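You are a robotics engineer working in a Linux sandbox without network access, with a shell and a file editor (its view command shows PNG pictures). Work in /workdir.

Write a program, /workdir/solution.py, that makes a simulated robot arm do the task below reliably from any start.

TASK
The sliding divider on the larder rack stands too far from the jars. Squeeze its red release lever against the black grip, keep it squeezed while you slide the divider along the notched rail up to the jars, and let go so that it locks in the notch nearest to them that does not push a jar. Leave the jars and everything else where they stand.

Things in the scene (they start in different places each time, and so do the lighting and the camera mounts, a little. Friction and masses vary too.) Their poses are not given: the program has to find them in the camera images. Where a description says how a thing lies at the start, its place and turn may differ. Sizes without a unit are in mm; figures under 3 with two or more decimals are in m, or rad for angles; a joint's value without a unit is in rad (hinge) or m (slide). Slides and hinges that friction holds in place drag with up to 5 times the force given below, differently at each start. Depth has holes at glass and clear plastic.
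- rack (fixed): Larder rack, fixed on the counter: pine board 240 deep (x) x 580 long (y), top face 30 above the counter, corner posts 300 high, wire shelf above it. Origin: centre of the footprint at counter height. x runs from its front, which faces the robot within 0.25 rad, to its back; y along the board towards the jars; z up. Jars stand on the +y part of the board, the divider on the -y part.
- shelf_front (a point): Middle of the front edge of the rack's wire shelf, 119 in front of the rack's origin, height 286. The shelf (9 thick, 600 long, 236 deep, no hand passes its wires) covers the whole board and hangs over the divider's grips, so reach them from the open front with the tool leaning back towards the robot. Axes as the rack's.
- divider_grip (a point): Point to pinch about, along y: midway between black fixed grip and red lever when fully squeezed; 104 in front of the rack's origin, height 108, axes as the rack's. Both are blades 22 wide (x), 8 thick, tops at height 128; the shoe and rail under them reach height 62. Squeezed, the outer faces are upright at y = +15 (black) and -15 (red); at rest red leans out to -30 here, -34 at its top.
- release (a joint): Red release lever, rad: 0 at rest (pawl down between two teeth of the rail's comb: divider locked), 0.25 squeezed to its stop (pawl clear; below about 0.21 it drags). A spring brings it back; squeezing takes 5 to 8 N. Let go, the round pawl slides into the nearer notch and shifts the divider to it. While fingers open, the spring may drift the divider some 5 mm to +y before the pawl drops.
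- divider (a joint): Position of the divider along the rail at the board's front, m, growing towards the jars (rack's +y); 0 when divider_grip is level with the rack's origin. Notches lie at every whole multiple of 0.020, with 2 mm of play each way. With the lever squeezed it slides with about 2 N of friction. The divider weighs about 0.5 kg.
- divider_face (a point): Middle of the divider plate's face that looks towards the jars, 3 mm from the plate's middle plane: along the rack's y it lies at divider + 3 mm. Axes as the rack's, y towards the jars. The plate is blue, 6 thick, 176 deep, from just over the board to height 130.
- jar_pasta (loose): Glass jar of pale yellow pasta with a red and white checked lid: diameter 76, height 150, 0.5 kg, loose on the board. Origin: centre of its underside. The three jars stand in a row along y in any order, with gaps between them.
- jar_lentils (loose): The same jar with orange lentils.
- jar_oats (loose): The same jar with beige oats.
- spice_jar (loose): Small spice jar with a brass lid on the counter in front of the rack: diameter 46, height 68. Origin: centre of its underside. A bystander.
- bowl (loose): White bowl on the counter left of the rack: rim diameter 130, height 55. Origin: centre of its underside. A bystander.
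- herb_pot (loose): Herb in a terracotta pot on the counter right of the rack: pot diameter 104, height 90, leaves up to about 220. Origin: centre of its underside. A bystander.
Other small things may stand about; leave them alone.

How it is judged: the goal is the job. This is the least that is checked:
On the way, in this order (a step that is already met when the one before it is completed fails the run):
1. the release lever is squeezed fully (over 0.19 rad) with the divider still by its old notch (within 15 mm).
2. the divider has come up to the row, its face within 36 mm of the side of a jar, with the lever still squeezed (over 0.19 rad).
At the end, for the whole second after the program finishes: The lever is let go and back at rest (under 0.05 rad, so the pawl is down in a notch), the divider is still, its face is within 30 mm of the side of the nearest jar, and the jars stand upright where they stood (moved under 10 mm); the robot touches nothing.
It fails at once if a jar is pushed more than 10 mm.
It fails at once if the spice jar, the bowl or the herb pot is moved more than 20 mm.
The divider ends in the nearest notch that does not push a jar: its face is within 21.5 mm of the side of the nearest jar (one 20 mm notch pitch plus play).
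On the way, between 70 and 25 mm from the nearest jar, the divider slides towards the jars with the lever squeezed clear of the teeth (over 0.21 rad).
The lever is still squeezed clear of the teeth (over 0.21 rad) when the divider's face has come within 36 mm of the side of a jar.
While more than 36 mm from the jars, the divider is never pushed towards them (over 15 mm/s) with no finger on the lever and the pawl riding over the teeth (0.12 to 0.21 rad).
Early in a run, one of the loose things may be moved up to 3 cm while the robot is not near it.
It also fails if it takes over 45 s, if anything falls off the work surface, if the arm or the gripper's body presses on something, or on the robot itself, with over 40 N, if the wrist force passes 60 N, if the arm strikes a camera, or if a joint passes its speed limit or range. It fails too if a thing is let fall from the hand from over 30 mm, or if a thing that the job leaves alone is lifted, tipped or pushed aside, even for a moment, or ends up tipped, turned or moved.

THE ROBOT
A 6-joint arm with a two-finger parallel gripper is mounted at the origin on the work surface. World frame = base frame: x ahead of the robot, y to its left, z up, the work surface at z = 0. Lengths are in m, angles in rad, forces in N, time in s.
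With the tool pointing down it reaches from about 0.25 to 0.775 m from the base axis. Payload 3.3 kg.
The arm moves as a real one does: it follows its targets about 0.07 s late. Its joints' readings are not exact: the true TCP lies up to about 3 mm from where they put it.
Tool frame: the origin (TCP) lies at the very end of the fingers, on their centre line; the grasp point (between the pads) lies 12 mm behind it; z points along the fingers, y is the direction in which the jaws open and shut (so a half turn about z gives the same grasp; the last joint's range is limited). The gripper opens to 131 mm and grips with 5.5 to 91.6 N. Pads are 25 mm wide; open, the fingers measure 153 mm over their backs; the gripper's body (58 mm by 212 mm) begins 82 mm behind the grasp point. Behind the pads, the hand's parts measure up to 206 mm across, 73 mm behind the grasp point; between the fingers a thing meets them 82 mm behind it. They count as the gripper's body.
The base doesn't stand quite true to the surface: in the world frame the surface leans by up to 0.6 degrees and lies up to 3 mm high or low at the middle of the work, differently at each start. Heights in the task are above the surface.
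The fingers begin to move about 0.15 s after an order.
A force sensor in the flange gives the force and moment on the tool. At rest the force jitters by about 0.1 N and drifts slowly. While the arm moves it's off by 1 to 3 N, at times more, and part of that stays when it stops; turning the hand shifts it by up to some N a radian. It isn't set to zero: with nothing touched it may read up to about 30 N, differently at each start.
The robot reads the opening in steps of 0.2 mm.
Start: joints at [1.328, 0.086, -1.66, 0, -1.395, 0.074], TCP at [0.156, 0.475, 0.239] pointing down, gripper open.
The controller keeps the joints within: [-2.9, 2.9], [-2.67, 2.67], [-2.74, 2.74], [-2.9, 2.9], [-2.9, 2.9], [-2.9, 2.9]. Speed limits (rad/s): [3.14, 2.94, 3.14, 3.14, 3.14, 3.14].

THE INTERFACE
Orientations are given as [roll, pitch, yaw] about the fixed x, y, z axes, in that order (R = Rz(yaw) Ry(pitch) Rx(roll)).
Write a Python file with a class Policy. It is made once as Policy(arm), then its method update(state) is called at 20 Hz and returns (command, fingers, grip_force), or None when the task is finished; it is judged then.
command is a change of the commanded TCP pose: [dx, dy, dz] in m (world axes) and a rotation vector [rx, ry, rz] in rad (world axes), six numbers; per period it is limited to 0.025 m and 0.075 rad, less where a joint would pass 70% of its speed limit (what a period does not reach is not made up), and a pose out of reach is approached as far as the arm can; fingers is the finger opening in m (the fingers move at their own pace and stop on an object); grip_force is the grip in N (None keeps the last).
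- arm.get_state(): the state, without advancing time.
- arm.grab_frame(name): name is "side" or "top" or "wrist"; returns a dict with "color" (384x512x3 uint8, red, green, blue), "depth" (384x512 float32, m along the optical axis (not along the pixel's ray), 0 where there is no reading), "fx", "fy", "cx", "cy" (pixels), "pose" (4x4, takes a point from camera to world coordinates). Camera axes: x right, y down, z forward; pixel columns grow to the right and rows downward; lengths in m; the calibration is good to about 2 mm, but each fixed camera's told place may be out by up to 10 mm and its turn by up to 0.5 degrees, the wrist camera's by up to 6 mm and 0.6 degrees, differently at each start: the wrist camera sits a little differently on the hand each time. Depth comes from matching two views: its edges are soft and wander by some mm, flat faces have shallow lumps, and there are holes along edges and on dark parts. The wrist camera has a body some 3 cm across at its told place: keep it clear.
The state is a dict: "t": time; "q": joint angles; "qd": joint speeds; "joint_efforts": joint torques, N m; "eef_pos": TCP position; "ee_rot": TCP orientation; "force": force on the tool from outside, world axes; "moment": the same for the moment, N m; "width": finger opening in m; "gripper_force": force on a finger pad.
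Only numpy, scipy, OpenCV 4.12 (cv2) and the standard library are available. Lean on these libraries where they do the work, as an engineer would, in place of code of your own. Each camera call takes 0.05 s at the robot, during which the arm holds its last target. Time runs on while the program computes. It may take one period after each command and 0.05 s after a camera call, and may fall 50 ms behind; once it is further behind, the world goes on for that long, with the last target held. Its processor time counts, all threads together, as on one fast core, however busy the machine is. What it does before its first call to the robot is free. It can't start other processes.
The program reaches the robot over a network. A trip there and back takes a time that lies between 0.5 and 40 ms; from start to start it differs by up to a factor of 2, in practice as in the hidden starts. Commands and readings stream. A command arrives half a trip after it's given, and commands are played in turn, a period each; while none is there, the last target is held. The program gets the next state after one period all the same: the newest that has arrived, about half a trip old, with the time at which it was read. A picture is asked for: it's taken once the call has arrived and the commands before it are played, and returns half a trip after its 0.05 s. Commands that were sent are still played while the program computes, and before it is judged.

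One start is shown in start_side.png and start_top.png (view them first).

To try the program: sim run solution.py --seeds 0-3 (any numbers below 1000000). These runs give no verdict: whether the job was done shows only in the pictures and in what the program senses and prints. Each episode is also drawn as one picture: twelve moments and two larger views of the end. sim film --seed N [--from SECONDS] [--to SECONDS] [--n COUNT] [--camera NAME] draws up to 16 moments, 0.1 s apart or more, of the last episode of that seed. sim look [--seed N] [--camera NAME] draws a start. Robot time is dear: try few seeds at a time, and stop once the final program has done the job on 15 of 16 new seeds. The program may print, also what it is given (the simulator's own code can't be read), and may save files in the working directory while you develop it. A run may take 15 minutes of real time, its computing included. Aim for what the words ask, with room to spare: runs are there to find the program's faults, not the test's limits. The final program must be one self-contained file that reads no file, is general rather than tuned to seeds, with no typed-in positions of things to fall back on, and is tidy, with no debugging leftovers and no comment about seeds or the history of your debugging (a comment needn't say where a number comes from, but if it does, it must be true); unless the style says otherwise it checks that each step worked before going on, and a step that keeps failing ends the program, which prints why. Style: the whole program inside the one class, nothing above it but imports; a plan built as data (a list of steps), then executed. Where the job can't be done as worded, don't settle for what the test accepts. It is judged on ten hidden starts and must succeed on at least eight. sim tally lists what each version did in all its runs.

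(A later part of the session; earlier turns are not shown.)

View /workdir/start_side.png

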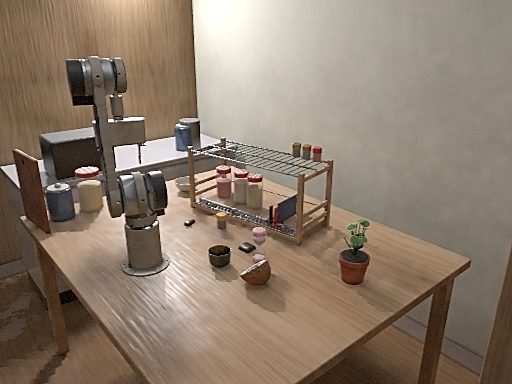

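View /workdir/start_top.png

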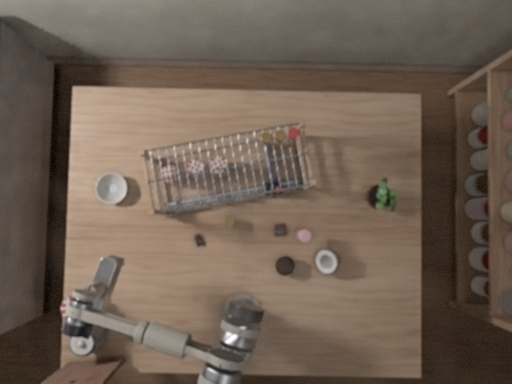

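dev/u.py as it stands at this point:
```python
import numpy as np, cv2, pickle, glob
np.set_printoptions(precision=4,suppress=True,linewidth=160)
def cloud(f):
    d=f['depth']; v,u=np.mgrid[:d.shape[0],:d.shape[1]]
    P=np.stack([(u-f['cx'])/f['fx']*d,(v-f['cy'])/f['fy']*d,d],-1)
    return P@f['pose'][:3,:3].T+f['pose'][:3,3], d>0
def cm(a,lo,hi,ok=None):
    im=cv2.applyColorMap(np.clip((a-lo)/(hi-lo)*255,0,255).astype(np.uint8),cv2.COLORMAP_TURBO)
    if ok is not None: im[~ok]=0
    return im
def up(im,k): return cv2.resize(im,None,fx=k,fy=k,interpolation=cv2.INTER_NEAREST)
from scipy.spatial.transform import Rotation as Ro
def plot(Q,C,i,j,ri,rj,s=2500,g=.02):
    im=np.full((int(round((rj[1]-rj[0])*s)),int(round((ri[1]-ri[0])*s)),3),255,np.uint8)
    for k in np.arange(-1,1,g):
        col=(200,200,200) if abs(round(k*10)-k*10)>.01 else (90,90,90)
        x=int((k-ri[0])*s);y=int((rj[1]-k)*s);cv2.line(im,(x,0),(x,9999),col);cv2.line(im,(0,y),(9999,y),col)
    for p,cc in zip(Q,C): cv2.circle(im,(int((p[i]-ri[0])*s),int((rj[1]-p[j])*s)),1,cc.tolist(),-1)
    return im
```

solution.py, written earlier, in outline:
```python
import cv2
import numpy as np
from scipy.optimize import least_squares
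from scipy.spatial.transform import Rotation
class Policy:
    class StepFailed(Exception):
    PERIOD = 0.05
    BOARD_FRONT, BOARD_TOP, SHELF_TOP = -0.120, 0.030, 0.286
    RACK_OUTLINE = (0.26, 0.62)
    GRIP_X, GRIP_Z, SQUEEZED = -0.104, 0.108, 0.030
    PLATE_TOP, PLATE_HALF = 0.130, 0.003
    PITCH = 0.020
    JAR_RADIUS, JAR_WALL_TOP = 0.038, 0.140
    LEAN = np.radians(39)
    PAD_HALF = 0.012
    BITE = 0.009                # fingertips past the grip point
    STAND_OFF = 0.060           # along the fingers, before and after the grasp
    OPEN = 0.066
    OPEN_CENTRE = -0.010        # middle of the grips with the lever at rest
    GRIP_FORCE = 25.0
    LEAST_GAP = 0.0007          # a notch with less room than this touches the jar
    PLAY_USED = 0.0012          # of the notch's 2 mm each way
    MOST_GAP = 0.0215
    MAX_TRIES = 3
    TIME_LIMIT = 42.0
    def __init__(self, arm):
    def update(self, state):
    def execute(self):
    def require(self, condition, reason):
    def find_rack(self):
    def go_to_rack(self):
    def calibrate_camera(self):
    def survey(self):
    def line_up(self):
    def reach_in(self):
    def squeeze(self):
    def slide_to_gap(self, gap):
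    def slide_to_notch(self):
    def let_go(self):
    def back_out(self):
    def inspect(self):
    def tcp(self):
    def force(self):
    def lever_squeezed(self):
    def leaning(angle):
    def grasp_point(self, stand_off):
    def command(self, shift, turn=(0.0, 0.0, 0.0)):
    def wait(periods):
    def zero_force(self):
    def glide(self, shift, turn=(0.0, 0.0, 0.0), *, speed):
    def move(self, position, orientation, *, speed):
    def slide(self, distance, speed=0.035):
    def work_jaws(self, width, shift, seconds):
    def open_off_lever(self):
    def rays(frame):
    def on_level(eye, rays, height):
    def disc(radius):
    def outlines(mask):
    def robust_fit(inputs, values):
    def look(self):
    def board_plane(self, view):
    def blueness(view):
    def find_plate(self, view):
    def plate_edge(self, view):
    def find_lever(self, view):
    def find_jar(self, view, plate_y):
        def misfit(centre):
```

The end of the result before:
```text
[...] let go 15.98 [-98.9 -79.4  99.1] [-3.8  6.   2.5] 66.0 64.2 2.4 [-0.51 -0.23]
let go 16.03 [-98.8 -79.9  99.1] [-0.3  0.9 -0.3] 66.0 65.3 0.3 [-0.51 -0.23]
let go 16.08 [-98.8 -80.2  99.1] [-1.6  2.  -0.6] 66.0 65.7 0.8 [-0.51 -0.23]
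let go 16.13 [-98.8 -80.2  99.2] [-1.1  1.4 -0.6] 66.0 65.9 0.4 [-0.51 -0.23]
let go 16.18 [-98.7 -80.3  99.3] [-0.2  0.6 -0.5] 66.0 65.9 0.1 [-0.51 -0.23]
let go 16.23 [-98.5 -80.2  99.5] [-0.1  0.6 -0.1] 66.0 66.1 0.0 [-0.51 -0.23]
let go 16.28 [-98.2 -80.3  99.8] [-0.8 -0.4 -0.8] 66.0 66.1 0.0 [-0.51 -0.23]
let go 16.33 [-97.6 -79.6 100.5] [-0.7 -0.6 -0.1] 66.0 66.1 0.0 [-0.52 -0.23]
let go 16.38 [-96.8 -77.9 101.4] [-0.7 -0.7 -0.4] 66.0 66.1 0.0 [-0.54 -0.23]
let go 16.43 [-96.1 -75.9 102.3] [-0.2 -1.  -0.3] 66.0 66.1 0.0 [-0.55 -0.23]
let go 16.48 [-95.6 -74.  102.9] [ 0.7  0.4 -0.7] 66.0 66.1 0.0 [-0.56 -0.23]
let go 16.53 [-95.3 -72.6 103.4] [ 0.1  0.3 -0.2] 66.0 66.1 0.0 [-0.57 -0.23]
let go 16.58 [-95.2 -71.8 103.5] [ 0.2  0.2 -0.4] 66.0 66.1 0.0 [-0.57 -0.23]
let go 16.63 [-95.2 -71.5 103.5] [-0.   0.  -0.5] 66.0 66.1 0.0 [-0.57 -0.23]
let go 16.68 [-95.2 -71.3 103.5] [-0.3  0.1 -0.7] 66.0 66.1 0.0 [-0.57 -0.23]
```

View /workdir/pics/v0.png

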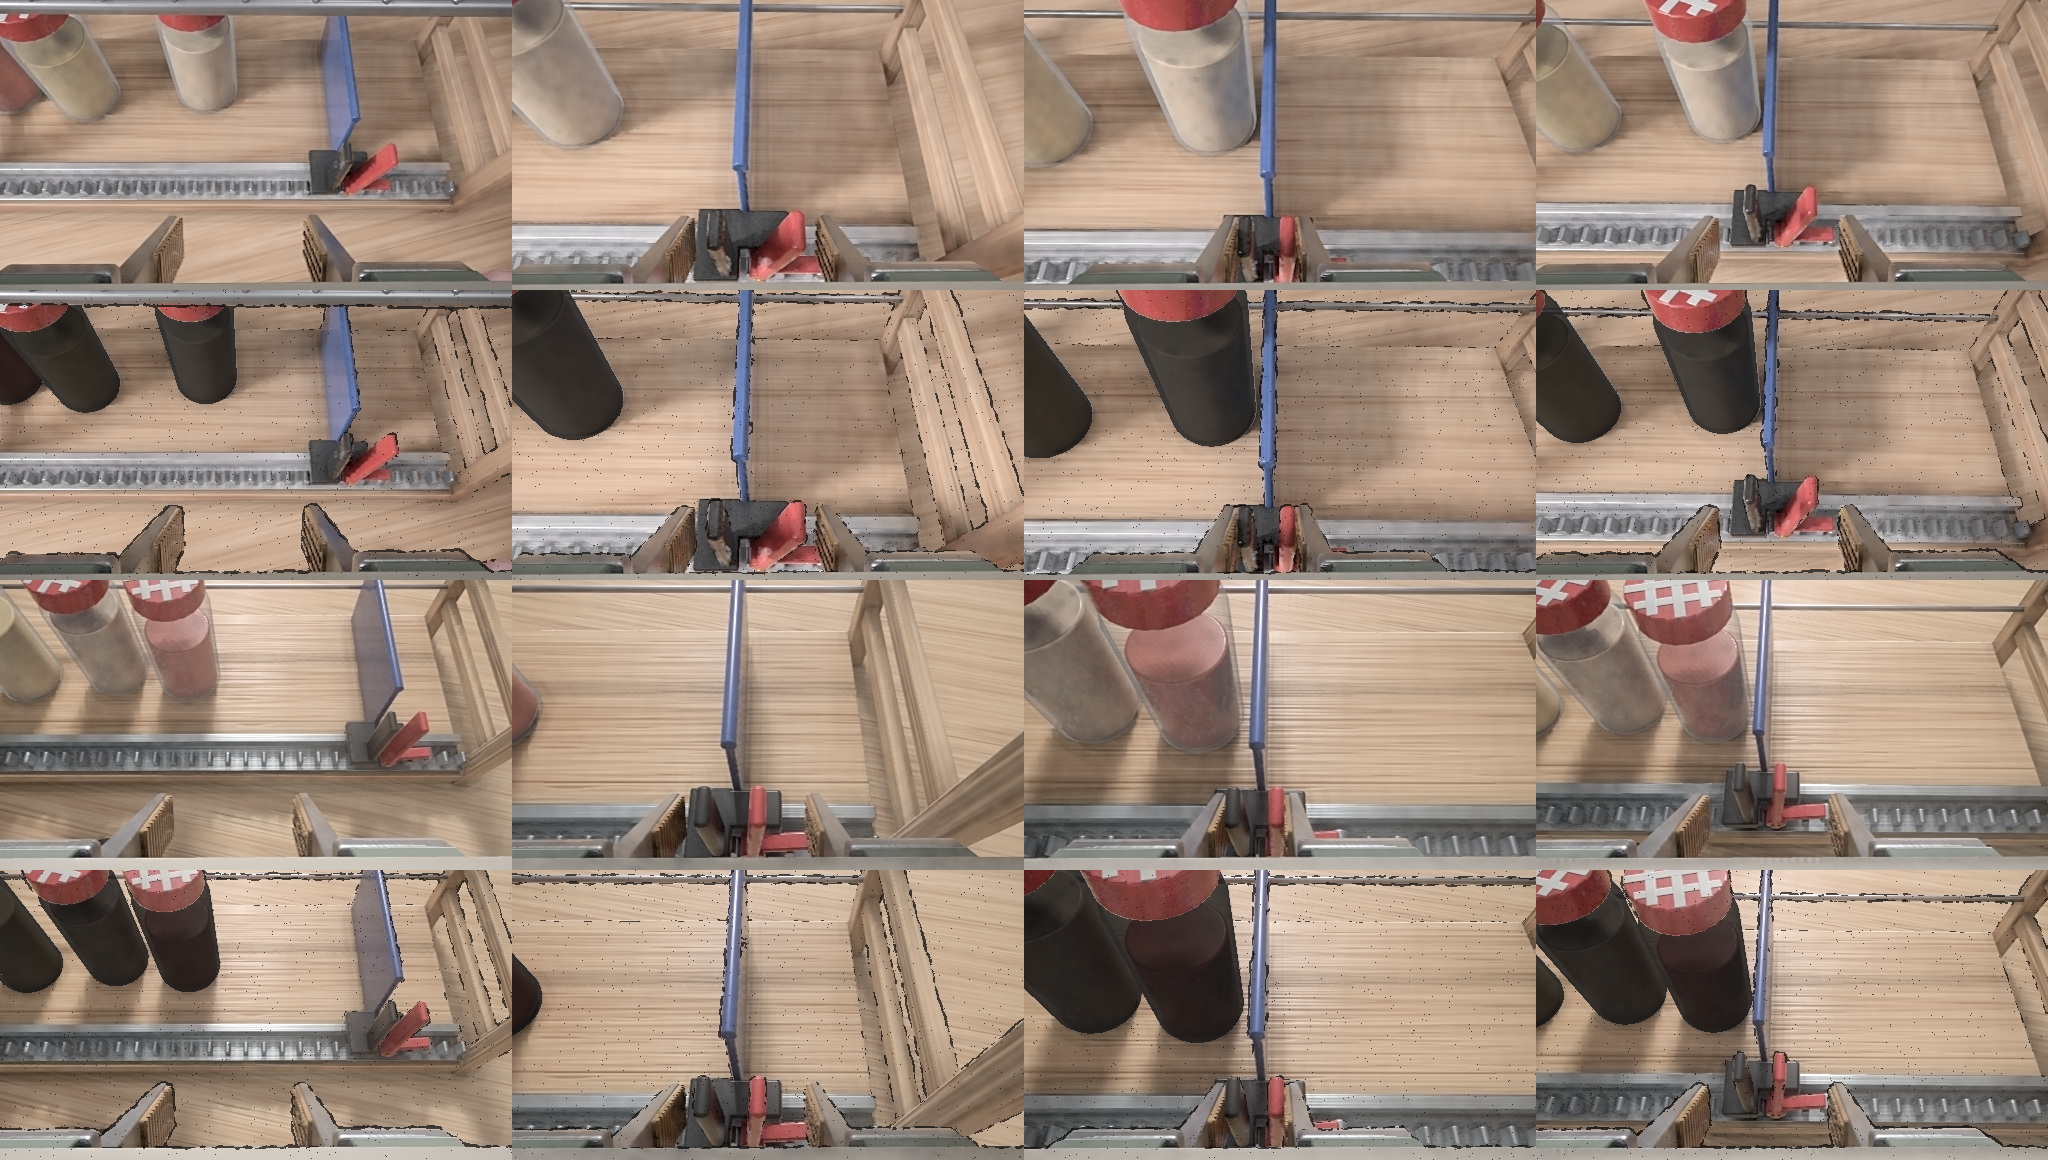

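```bash
cd /workdir/dev; cat >> u.py <<'E'
import sys;sys.path.insert(0,'..')
def load(tag):
    import solution
    log,fr=pickle.load(open('../data/r_%s.pkl'%tag,'rb'))
    class A:
        def grab_frame(s,n): return s.f
    a=A();p=solution.Policy(a);p.origin,p.axes,p.camera_shift=fr[-1][4:7]
    def view(e):
        a.f=e[2];p.state=e[3];return p.look()
    return p,view,log,fr
E
cat > v3.py <<'E'
from u import *
rows=[]
for tag in sys.argv[1:]:
    p,view,log,fr=load(tag)
    for st in ('survey','line up','inspect'):
        e=[x for x in fr if x[1]==st][0];v=view(e);Q=v['points'];c=e[2]['color'][...,::-1]
        y0=p.find_plate(v) if st=='survey' else p.plate_edge(v)-.003
        Q=Q-[0,y0,0]
        m=v['valid']&(abs(Q[...,0]+.104)<.009)
        m2=v['valid']&(Q[...,2]<.066)
        print(tag,st,y0)
        rows.append(np.hstack([plot(Q[m],c[m],1,2,(-.1,.16),(.02,.135),3000,.01),plot(Q[m2],c[m2],1,0,(-.1,.16),(-.145,-.03),3000,.01)]))
cv2.imwrite('../pics/v0.png',np.vstack(rows))
ims=[]
for tag in sys.argv[1:]:
    p,view,log,fr=load(tag)
    e=[x for x in fr if x[1]=='inspect'][0];a=cv2.resize(e[2]['color'][170:270,160:340,::-1],None,fx=5,fy=5,interpolation=cv2.INTER_CUBIC)
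    e=[x for x in fr if x[1]=='survey'][0];ims.append(np.hstack([a,cv2.resize(e[2]['color'][120:220,280:460,::-1],None,fx=5,fy=5,interpolation=cv2.INTER_CUBIC)]))
cv2.imwrite('../pics/v1.png',np.vstack(ims))
E
python3 v3.py 7450 2137
```

View /workdir/pics/v0.png

View /workdir/pics/v1.png

```text
7450 survey -0.15536138559008594
7450 line up -0.15888170203087773
7450 inspect -0.06059299599246712
2137 survey -0.20235205069678688
2137 line up -0.20593521461501302
2137 inspect -0.04515148044905004
```

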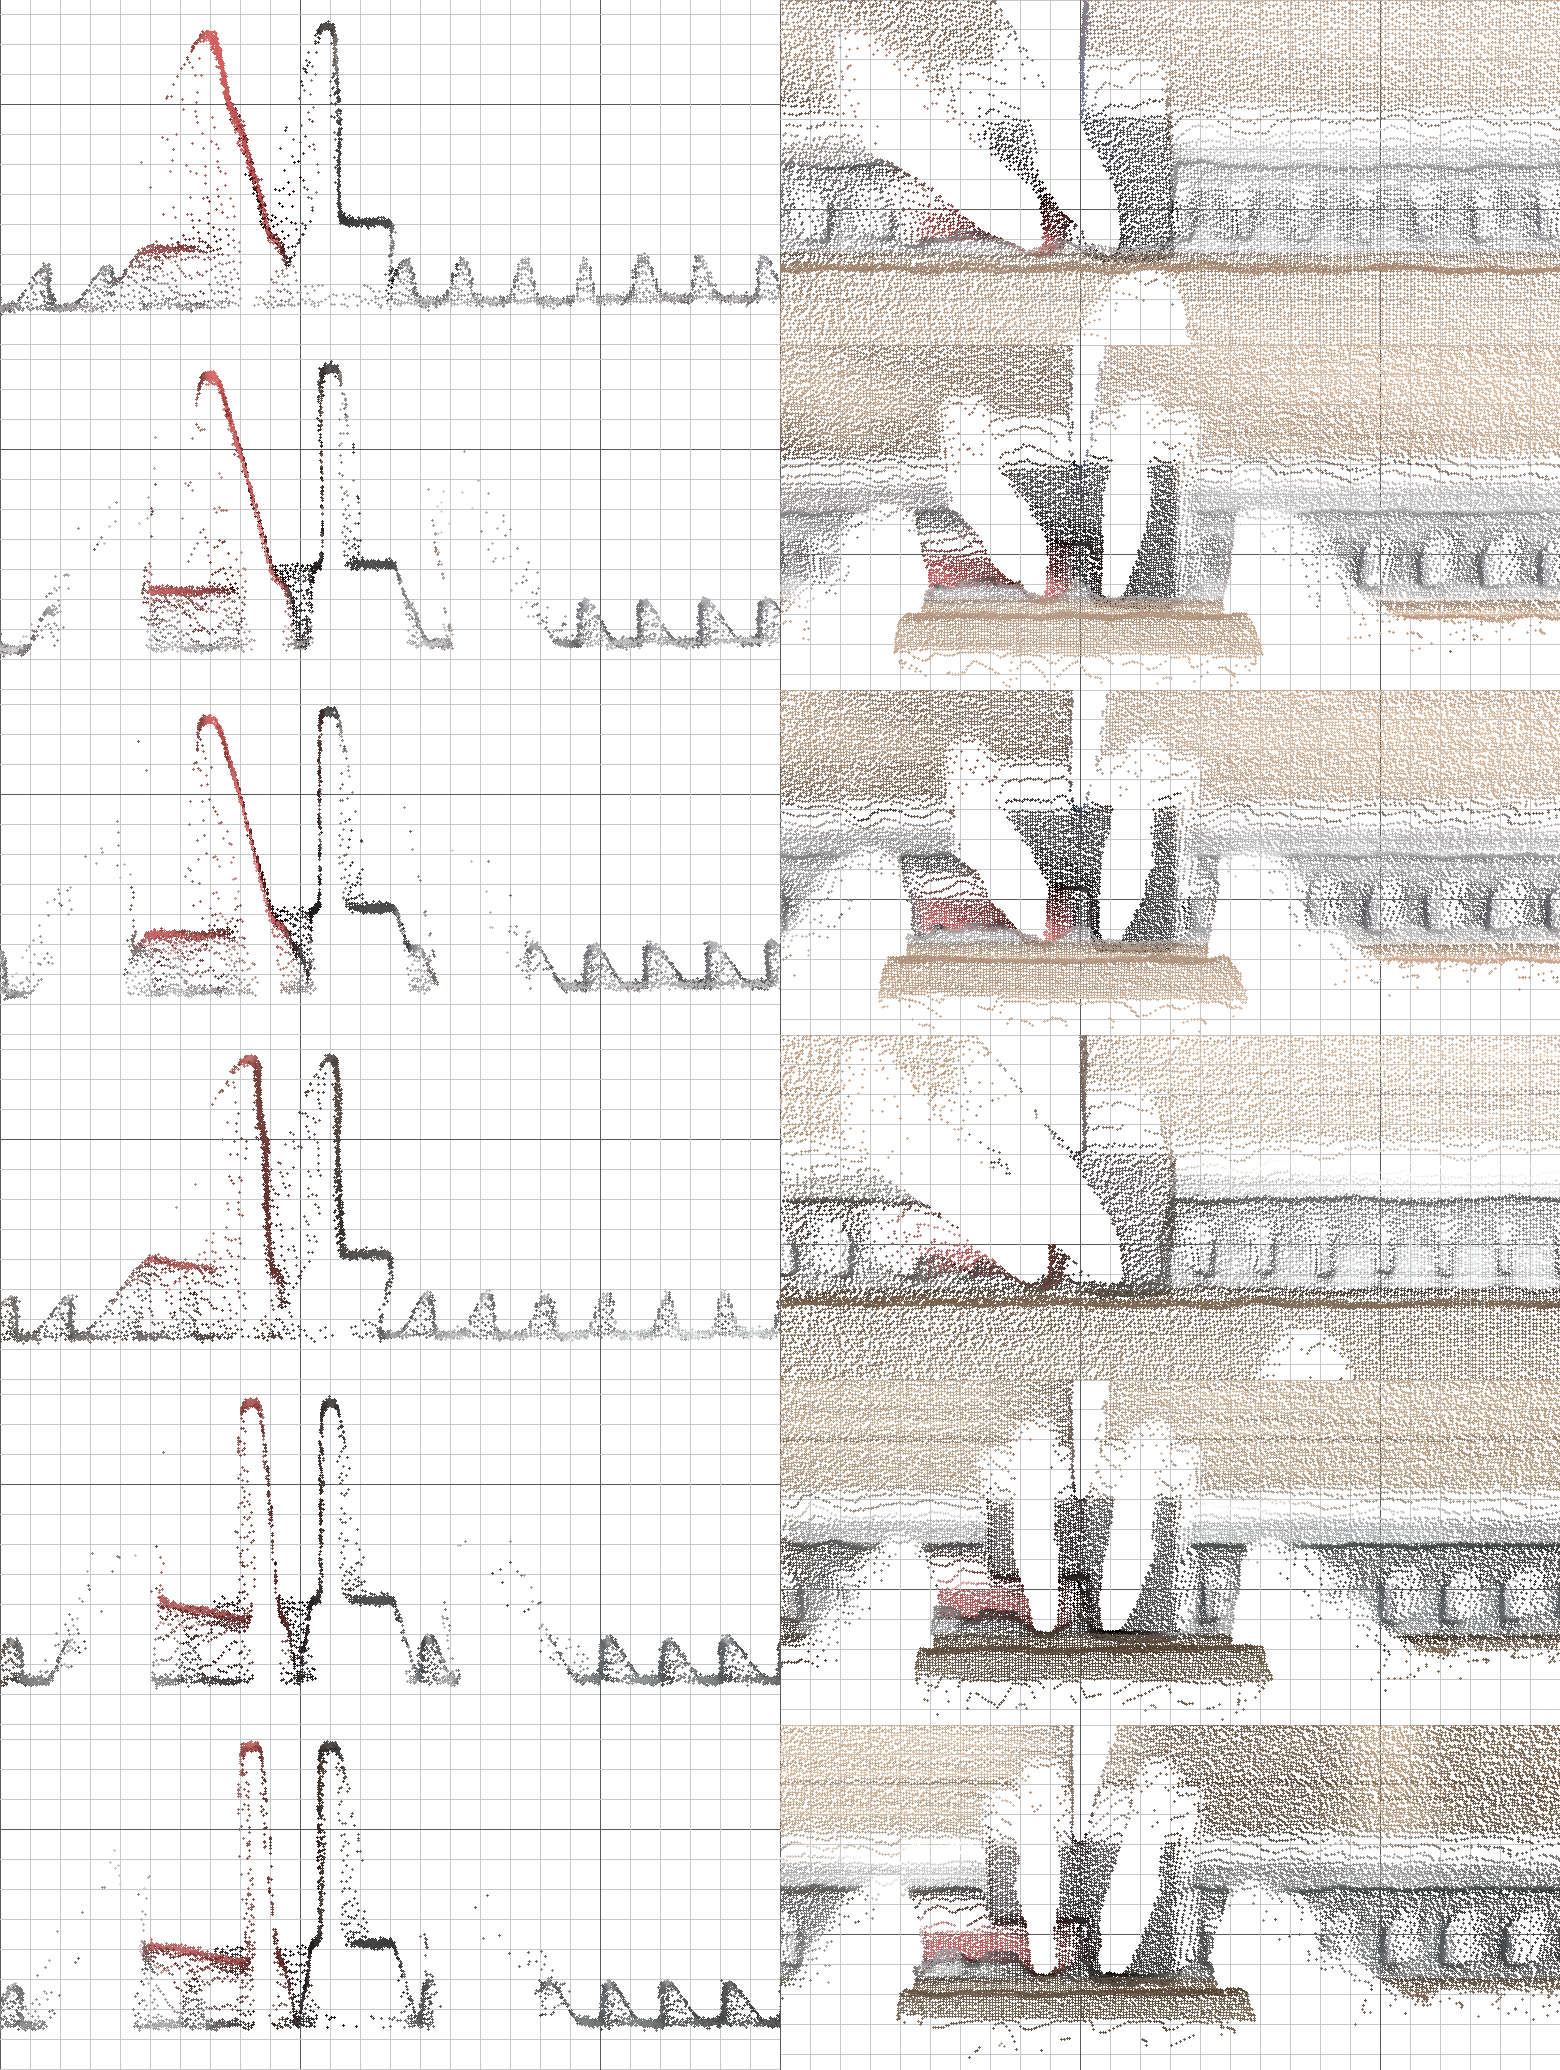

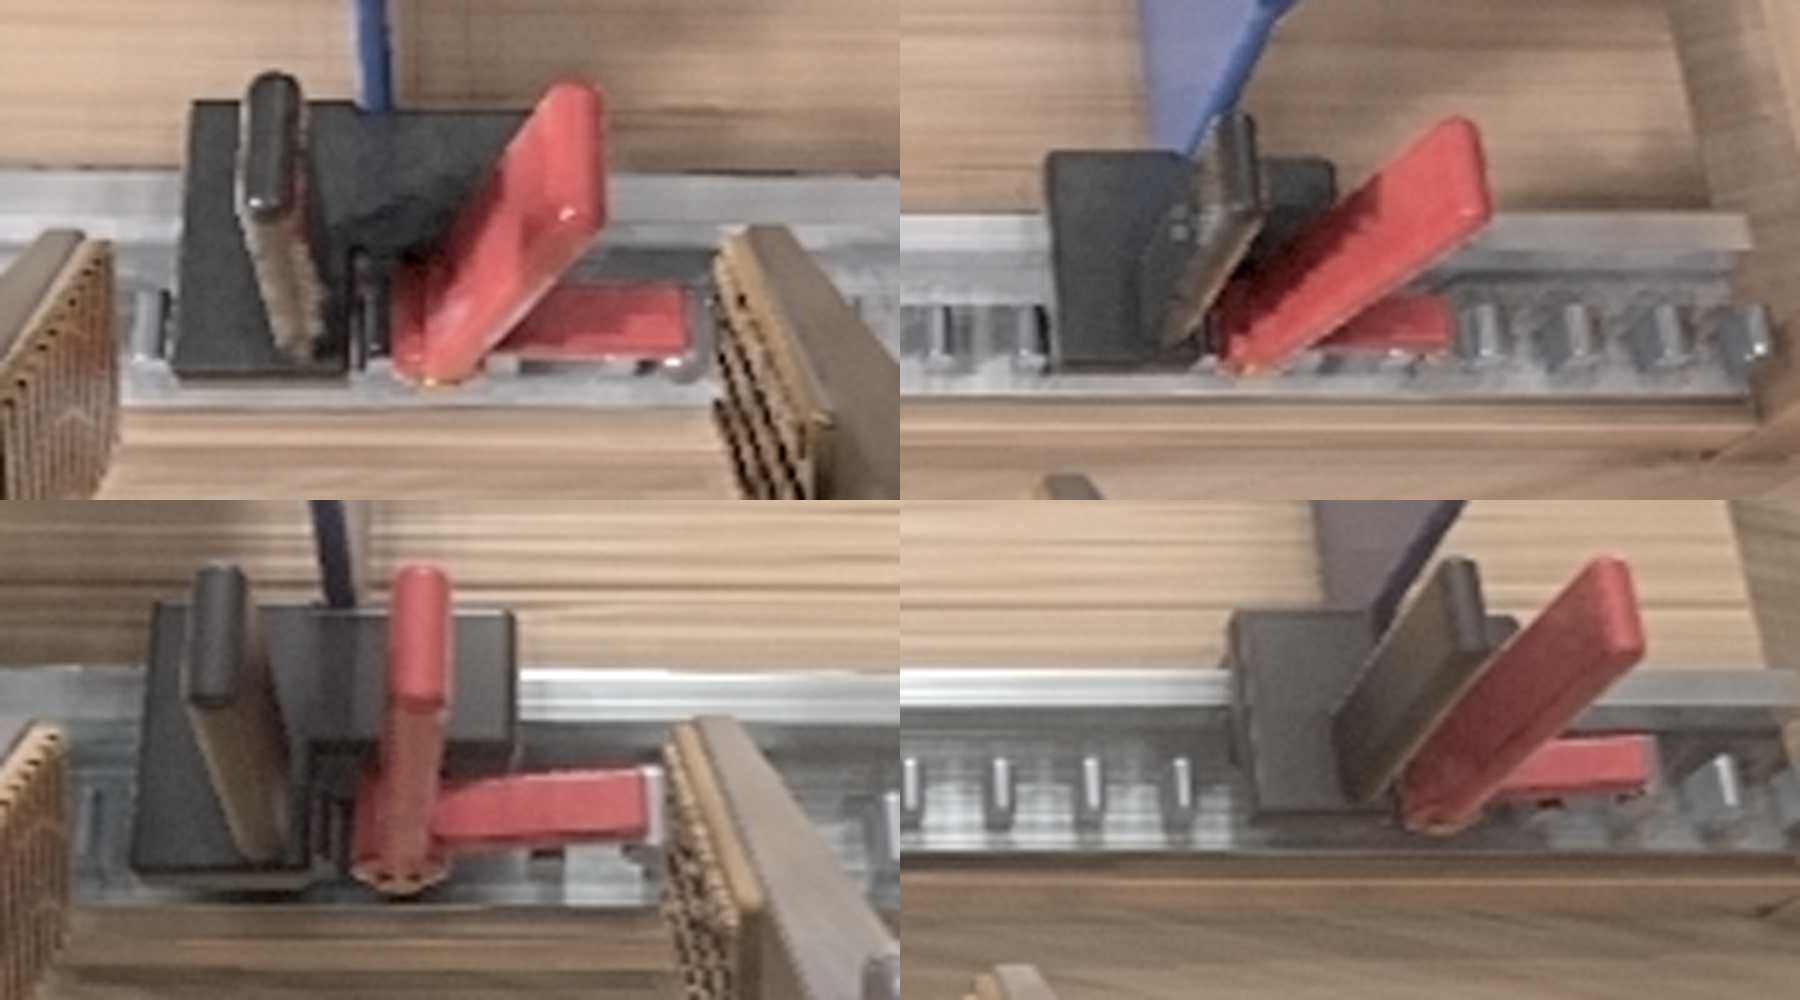

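```bash
cd /workdir/dev; cat > t.py <<'E'
from u import *
def teeth(v,lo,hi):
    Q=v['points'][v['valid']];Q=Q[(abs(Q[:,0]+.106)<.005)&(Q[:,1]>lo)&(Q[:,1]<hi)&(Q[:,2]>.028)&(Q[:,2]<.056)]
    if len(Q)<20: return np.nan
    top=np.percentile(Q[:,2],95); w=np.clip(Q[:,2]-(top-.006),0,.006)
    return np.angle((w*np.exp(2j*np.pi*Q[:,1]/.02)).sum())/2/np.pi*20%20
for tag in sys.argv[1:]:
    p,view,log,fr=load(tag)
    for st in ('survey','line up','inspect'):
        e=[x for x in fr if x[1]==st][0];v=view(e)
        ys=np.arange(-.28,.2,.02)
        print(tag,st,v['eye'],'plate',p.plate_edge(v)-.003 if st!='survey' else 0);print(np.array([teeth(v,y,y+.02) for y in ys]).round(1))
    v=view([x for x in fr if x[1]=='survey'][0]);Q=v['points'][v['valid']]
    m=(abs(Q[:,0])<.1)&(Q[:,2]>.065)&(Q[:,2]<.125)&(Q[:,1]<-.27)
    h,b=np.histogram(Q[m,1],np.arange(-.33,-.27,.002));print(np.c_[b[:-1]*1e3+1,h].T.round())
log,fr=pickle.load(open('../data/p1.pkl','rb'))
import solution
class A:
    def grab_frame(s,n): return fr[3] if n=='wrist' else pickle.load(open('../data/p0_0_38583.pkl','rb'))['top']
p=solution.Policy(A());p.state=log[-1];p.OPEN=.08
for g in (p.find_rack,p.calibrate_camera,p.survey): list(g())
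v=p.look();print(v['eye']);print(np.array([teeth(v,y,y+.02) for y in np.arange(-.28,.28,.02)]).round(1))
Q=v['points'];c=fr[3]['color'][...,::-1];m=v['valid']&(Q[...,2]>.008)&(Q[...,2]<.2)
cv2.imwrite('../pics/v0.png',np.vstack([np.hstack([plot(Q[m],c[m],1,0,r,(-.13,.13),5000,.01) for r in ((-.33,-.2),(.2,.33))])]))
E
python3 t.py 7450 2137
```

View /workdir/pics/v0.png

```text
7450 survey [-0.2429 -0.0647  0.3959] plate 0
[ 0.5  0.6 19.7 15.5  5.2 17.1  2.5 16.  19.5 19.4 19.8 18.9 18.4 18.8 18.3 18.4 18.6 18.6 17.9 18.1 17.2 17.  17.5 17.8]
7450 line up [-0.1965 -0.1706  0.3347] plate -0.15888170203087773
[18.2 17.8  nan 15.1  6.5 15.8  4.6 16.6  2.4  nan 16.3 15.8 16.2 16.4 15.9 15.5  2.3  nan  nan  nan  nan  nan  nan  nan]
7450 inspect [-0.1942 -0.077   0.3347] plate -0.06059299599246712
[19.3 19.2 19.4 19.  19.1 18.6  0.4  nan 13.4  7.6 14.5  2.9 16.1  1.3 16.1 17.1 16.7 16.9 16.8 16.7 16.1  nan  nan  nan]
[[-329. -327. -325. -323. -321. -319. -317. -315. -313. -311. -309. -307. -305. -303. -301. -299. -297. -295. -293. -291. -289. -287. -285. -283. -281. -279.
  -277. -275. -273.]
 [   4.    3.    3.    8.    8.    7.    9.   14.   18.   18.   20.   30.   60.  136.  249.  472.  523.  714. 1728.  692.   14.    4.    2.    2.    6.    4.
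     0.    0.    0.]]
2137 survey [-0.254  -0.0706  0.3974] plate 0
[19.6  3.   7.3 10.8  nan  4.   0.1 19.8 19.7  0.1 19.6 19.1 19.  18.6 18.9 18.4 18.2 18.3 18.2 18.1 17.8 17.3 17.7 17.3]
2137 line up [-0.1963 -0.224   0.3333] plate -0.20593521461501302
[ nan 15.8 13.1 10.4  nan 16.2  3.2  nan 16.8 17.  16.4 16.3 16.9 15.1  nan  nan  nan  nan  nan  nan  nan  nan  nan  nan]
2137 inspect [-0.1966 -0.0686  0.334 ] plate -0.04515148044905004
[ 0.3  0.3  0.1  0.1 19.8 19.3 19.8  1.2  nan 11.7 14.6 11.8  nan 16.8  nan 16.9 17.9 17.2 17.8 17.5 17.9  1.6  nan  nan]
[[-329. -327. -325. -323. -321. -319. -317. -315. -313. -311. -309. -307. -305. -303. -301. -299. -297. -295. -293. -291. -289. -287. -285. -283. -281. -279.
  -277. -275. -273.]
 [  26.   30.   48.  105.  168.  364.  449.  534. 1304. 1410.   42.    3.    0.    0.    0.    0.    0.    0.    0.    0.    0.    0.    0.    0.    0.    0.
     0.    0.    0.]]
[-0.2598 -0.135   0.4379]
[ 6.3  7.1 18.2  3.8  3.6  4.2  nan  4.4  5.9  6.2  5.7  4.4  4.7  5.   4.6  4.7  4.6  3.8  4.4  4.5  4.8  3.9  4.5  5.   4.4  4.7  2.6  nan  nan]
```

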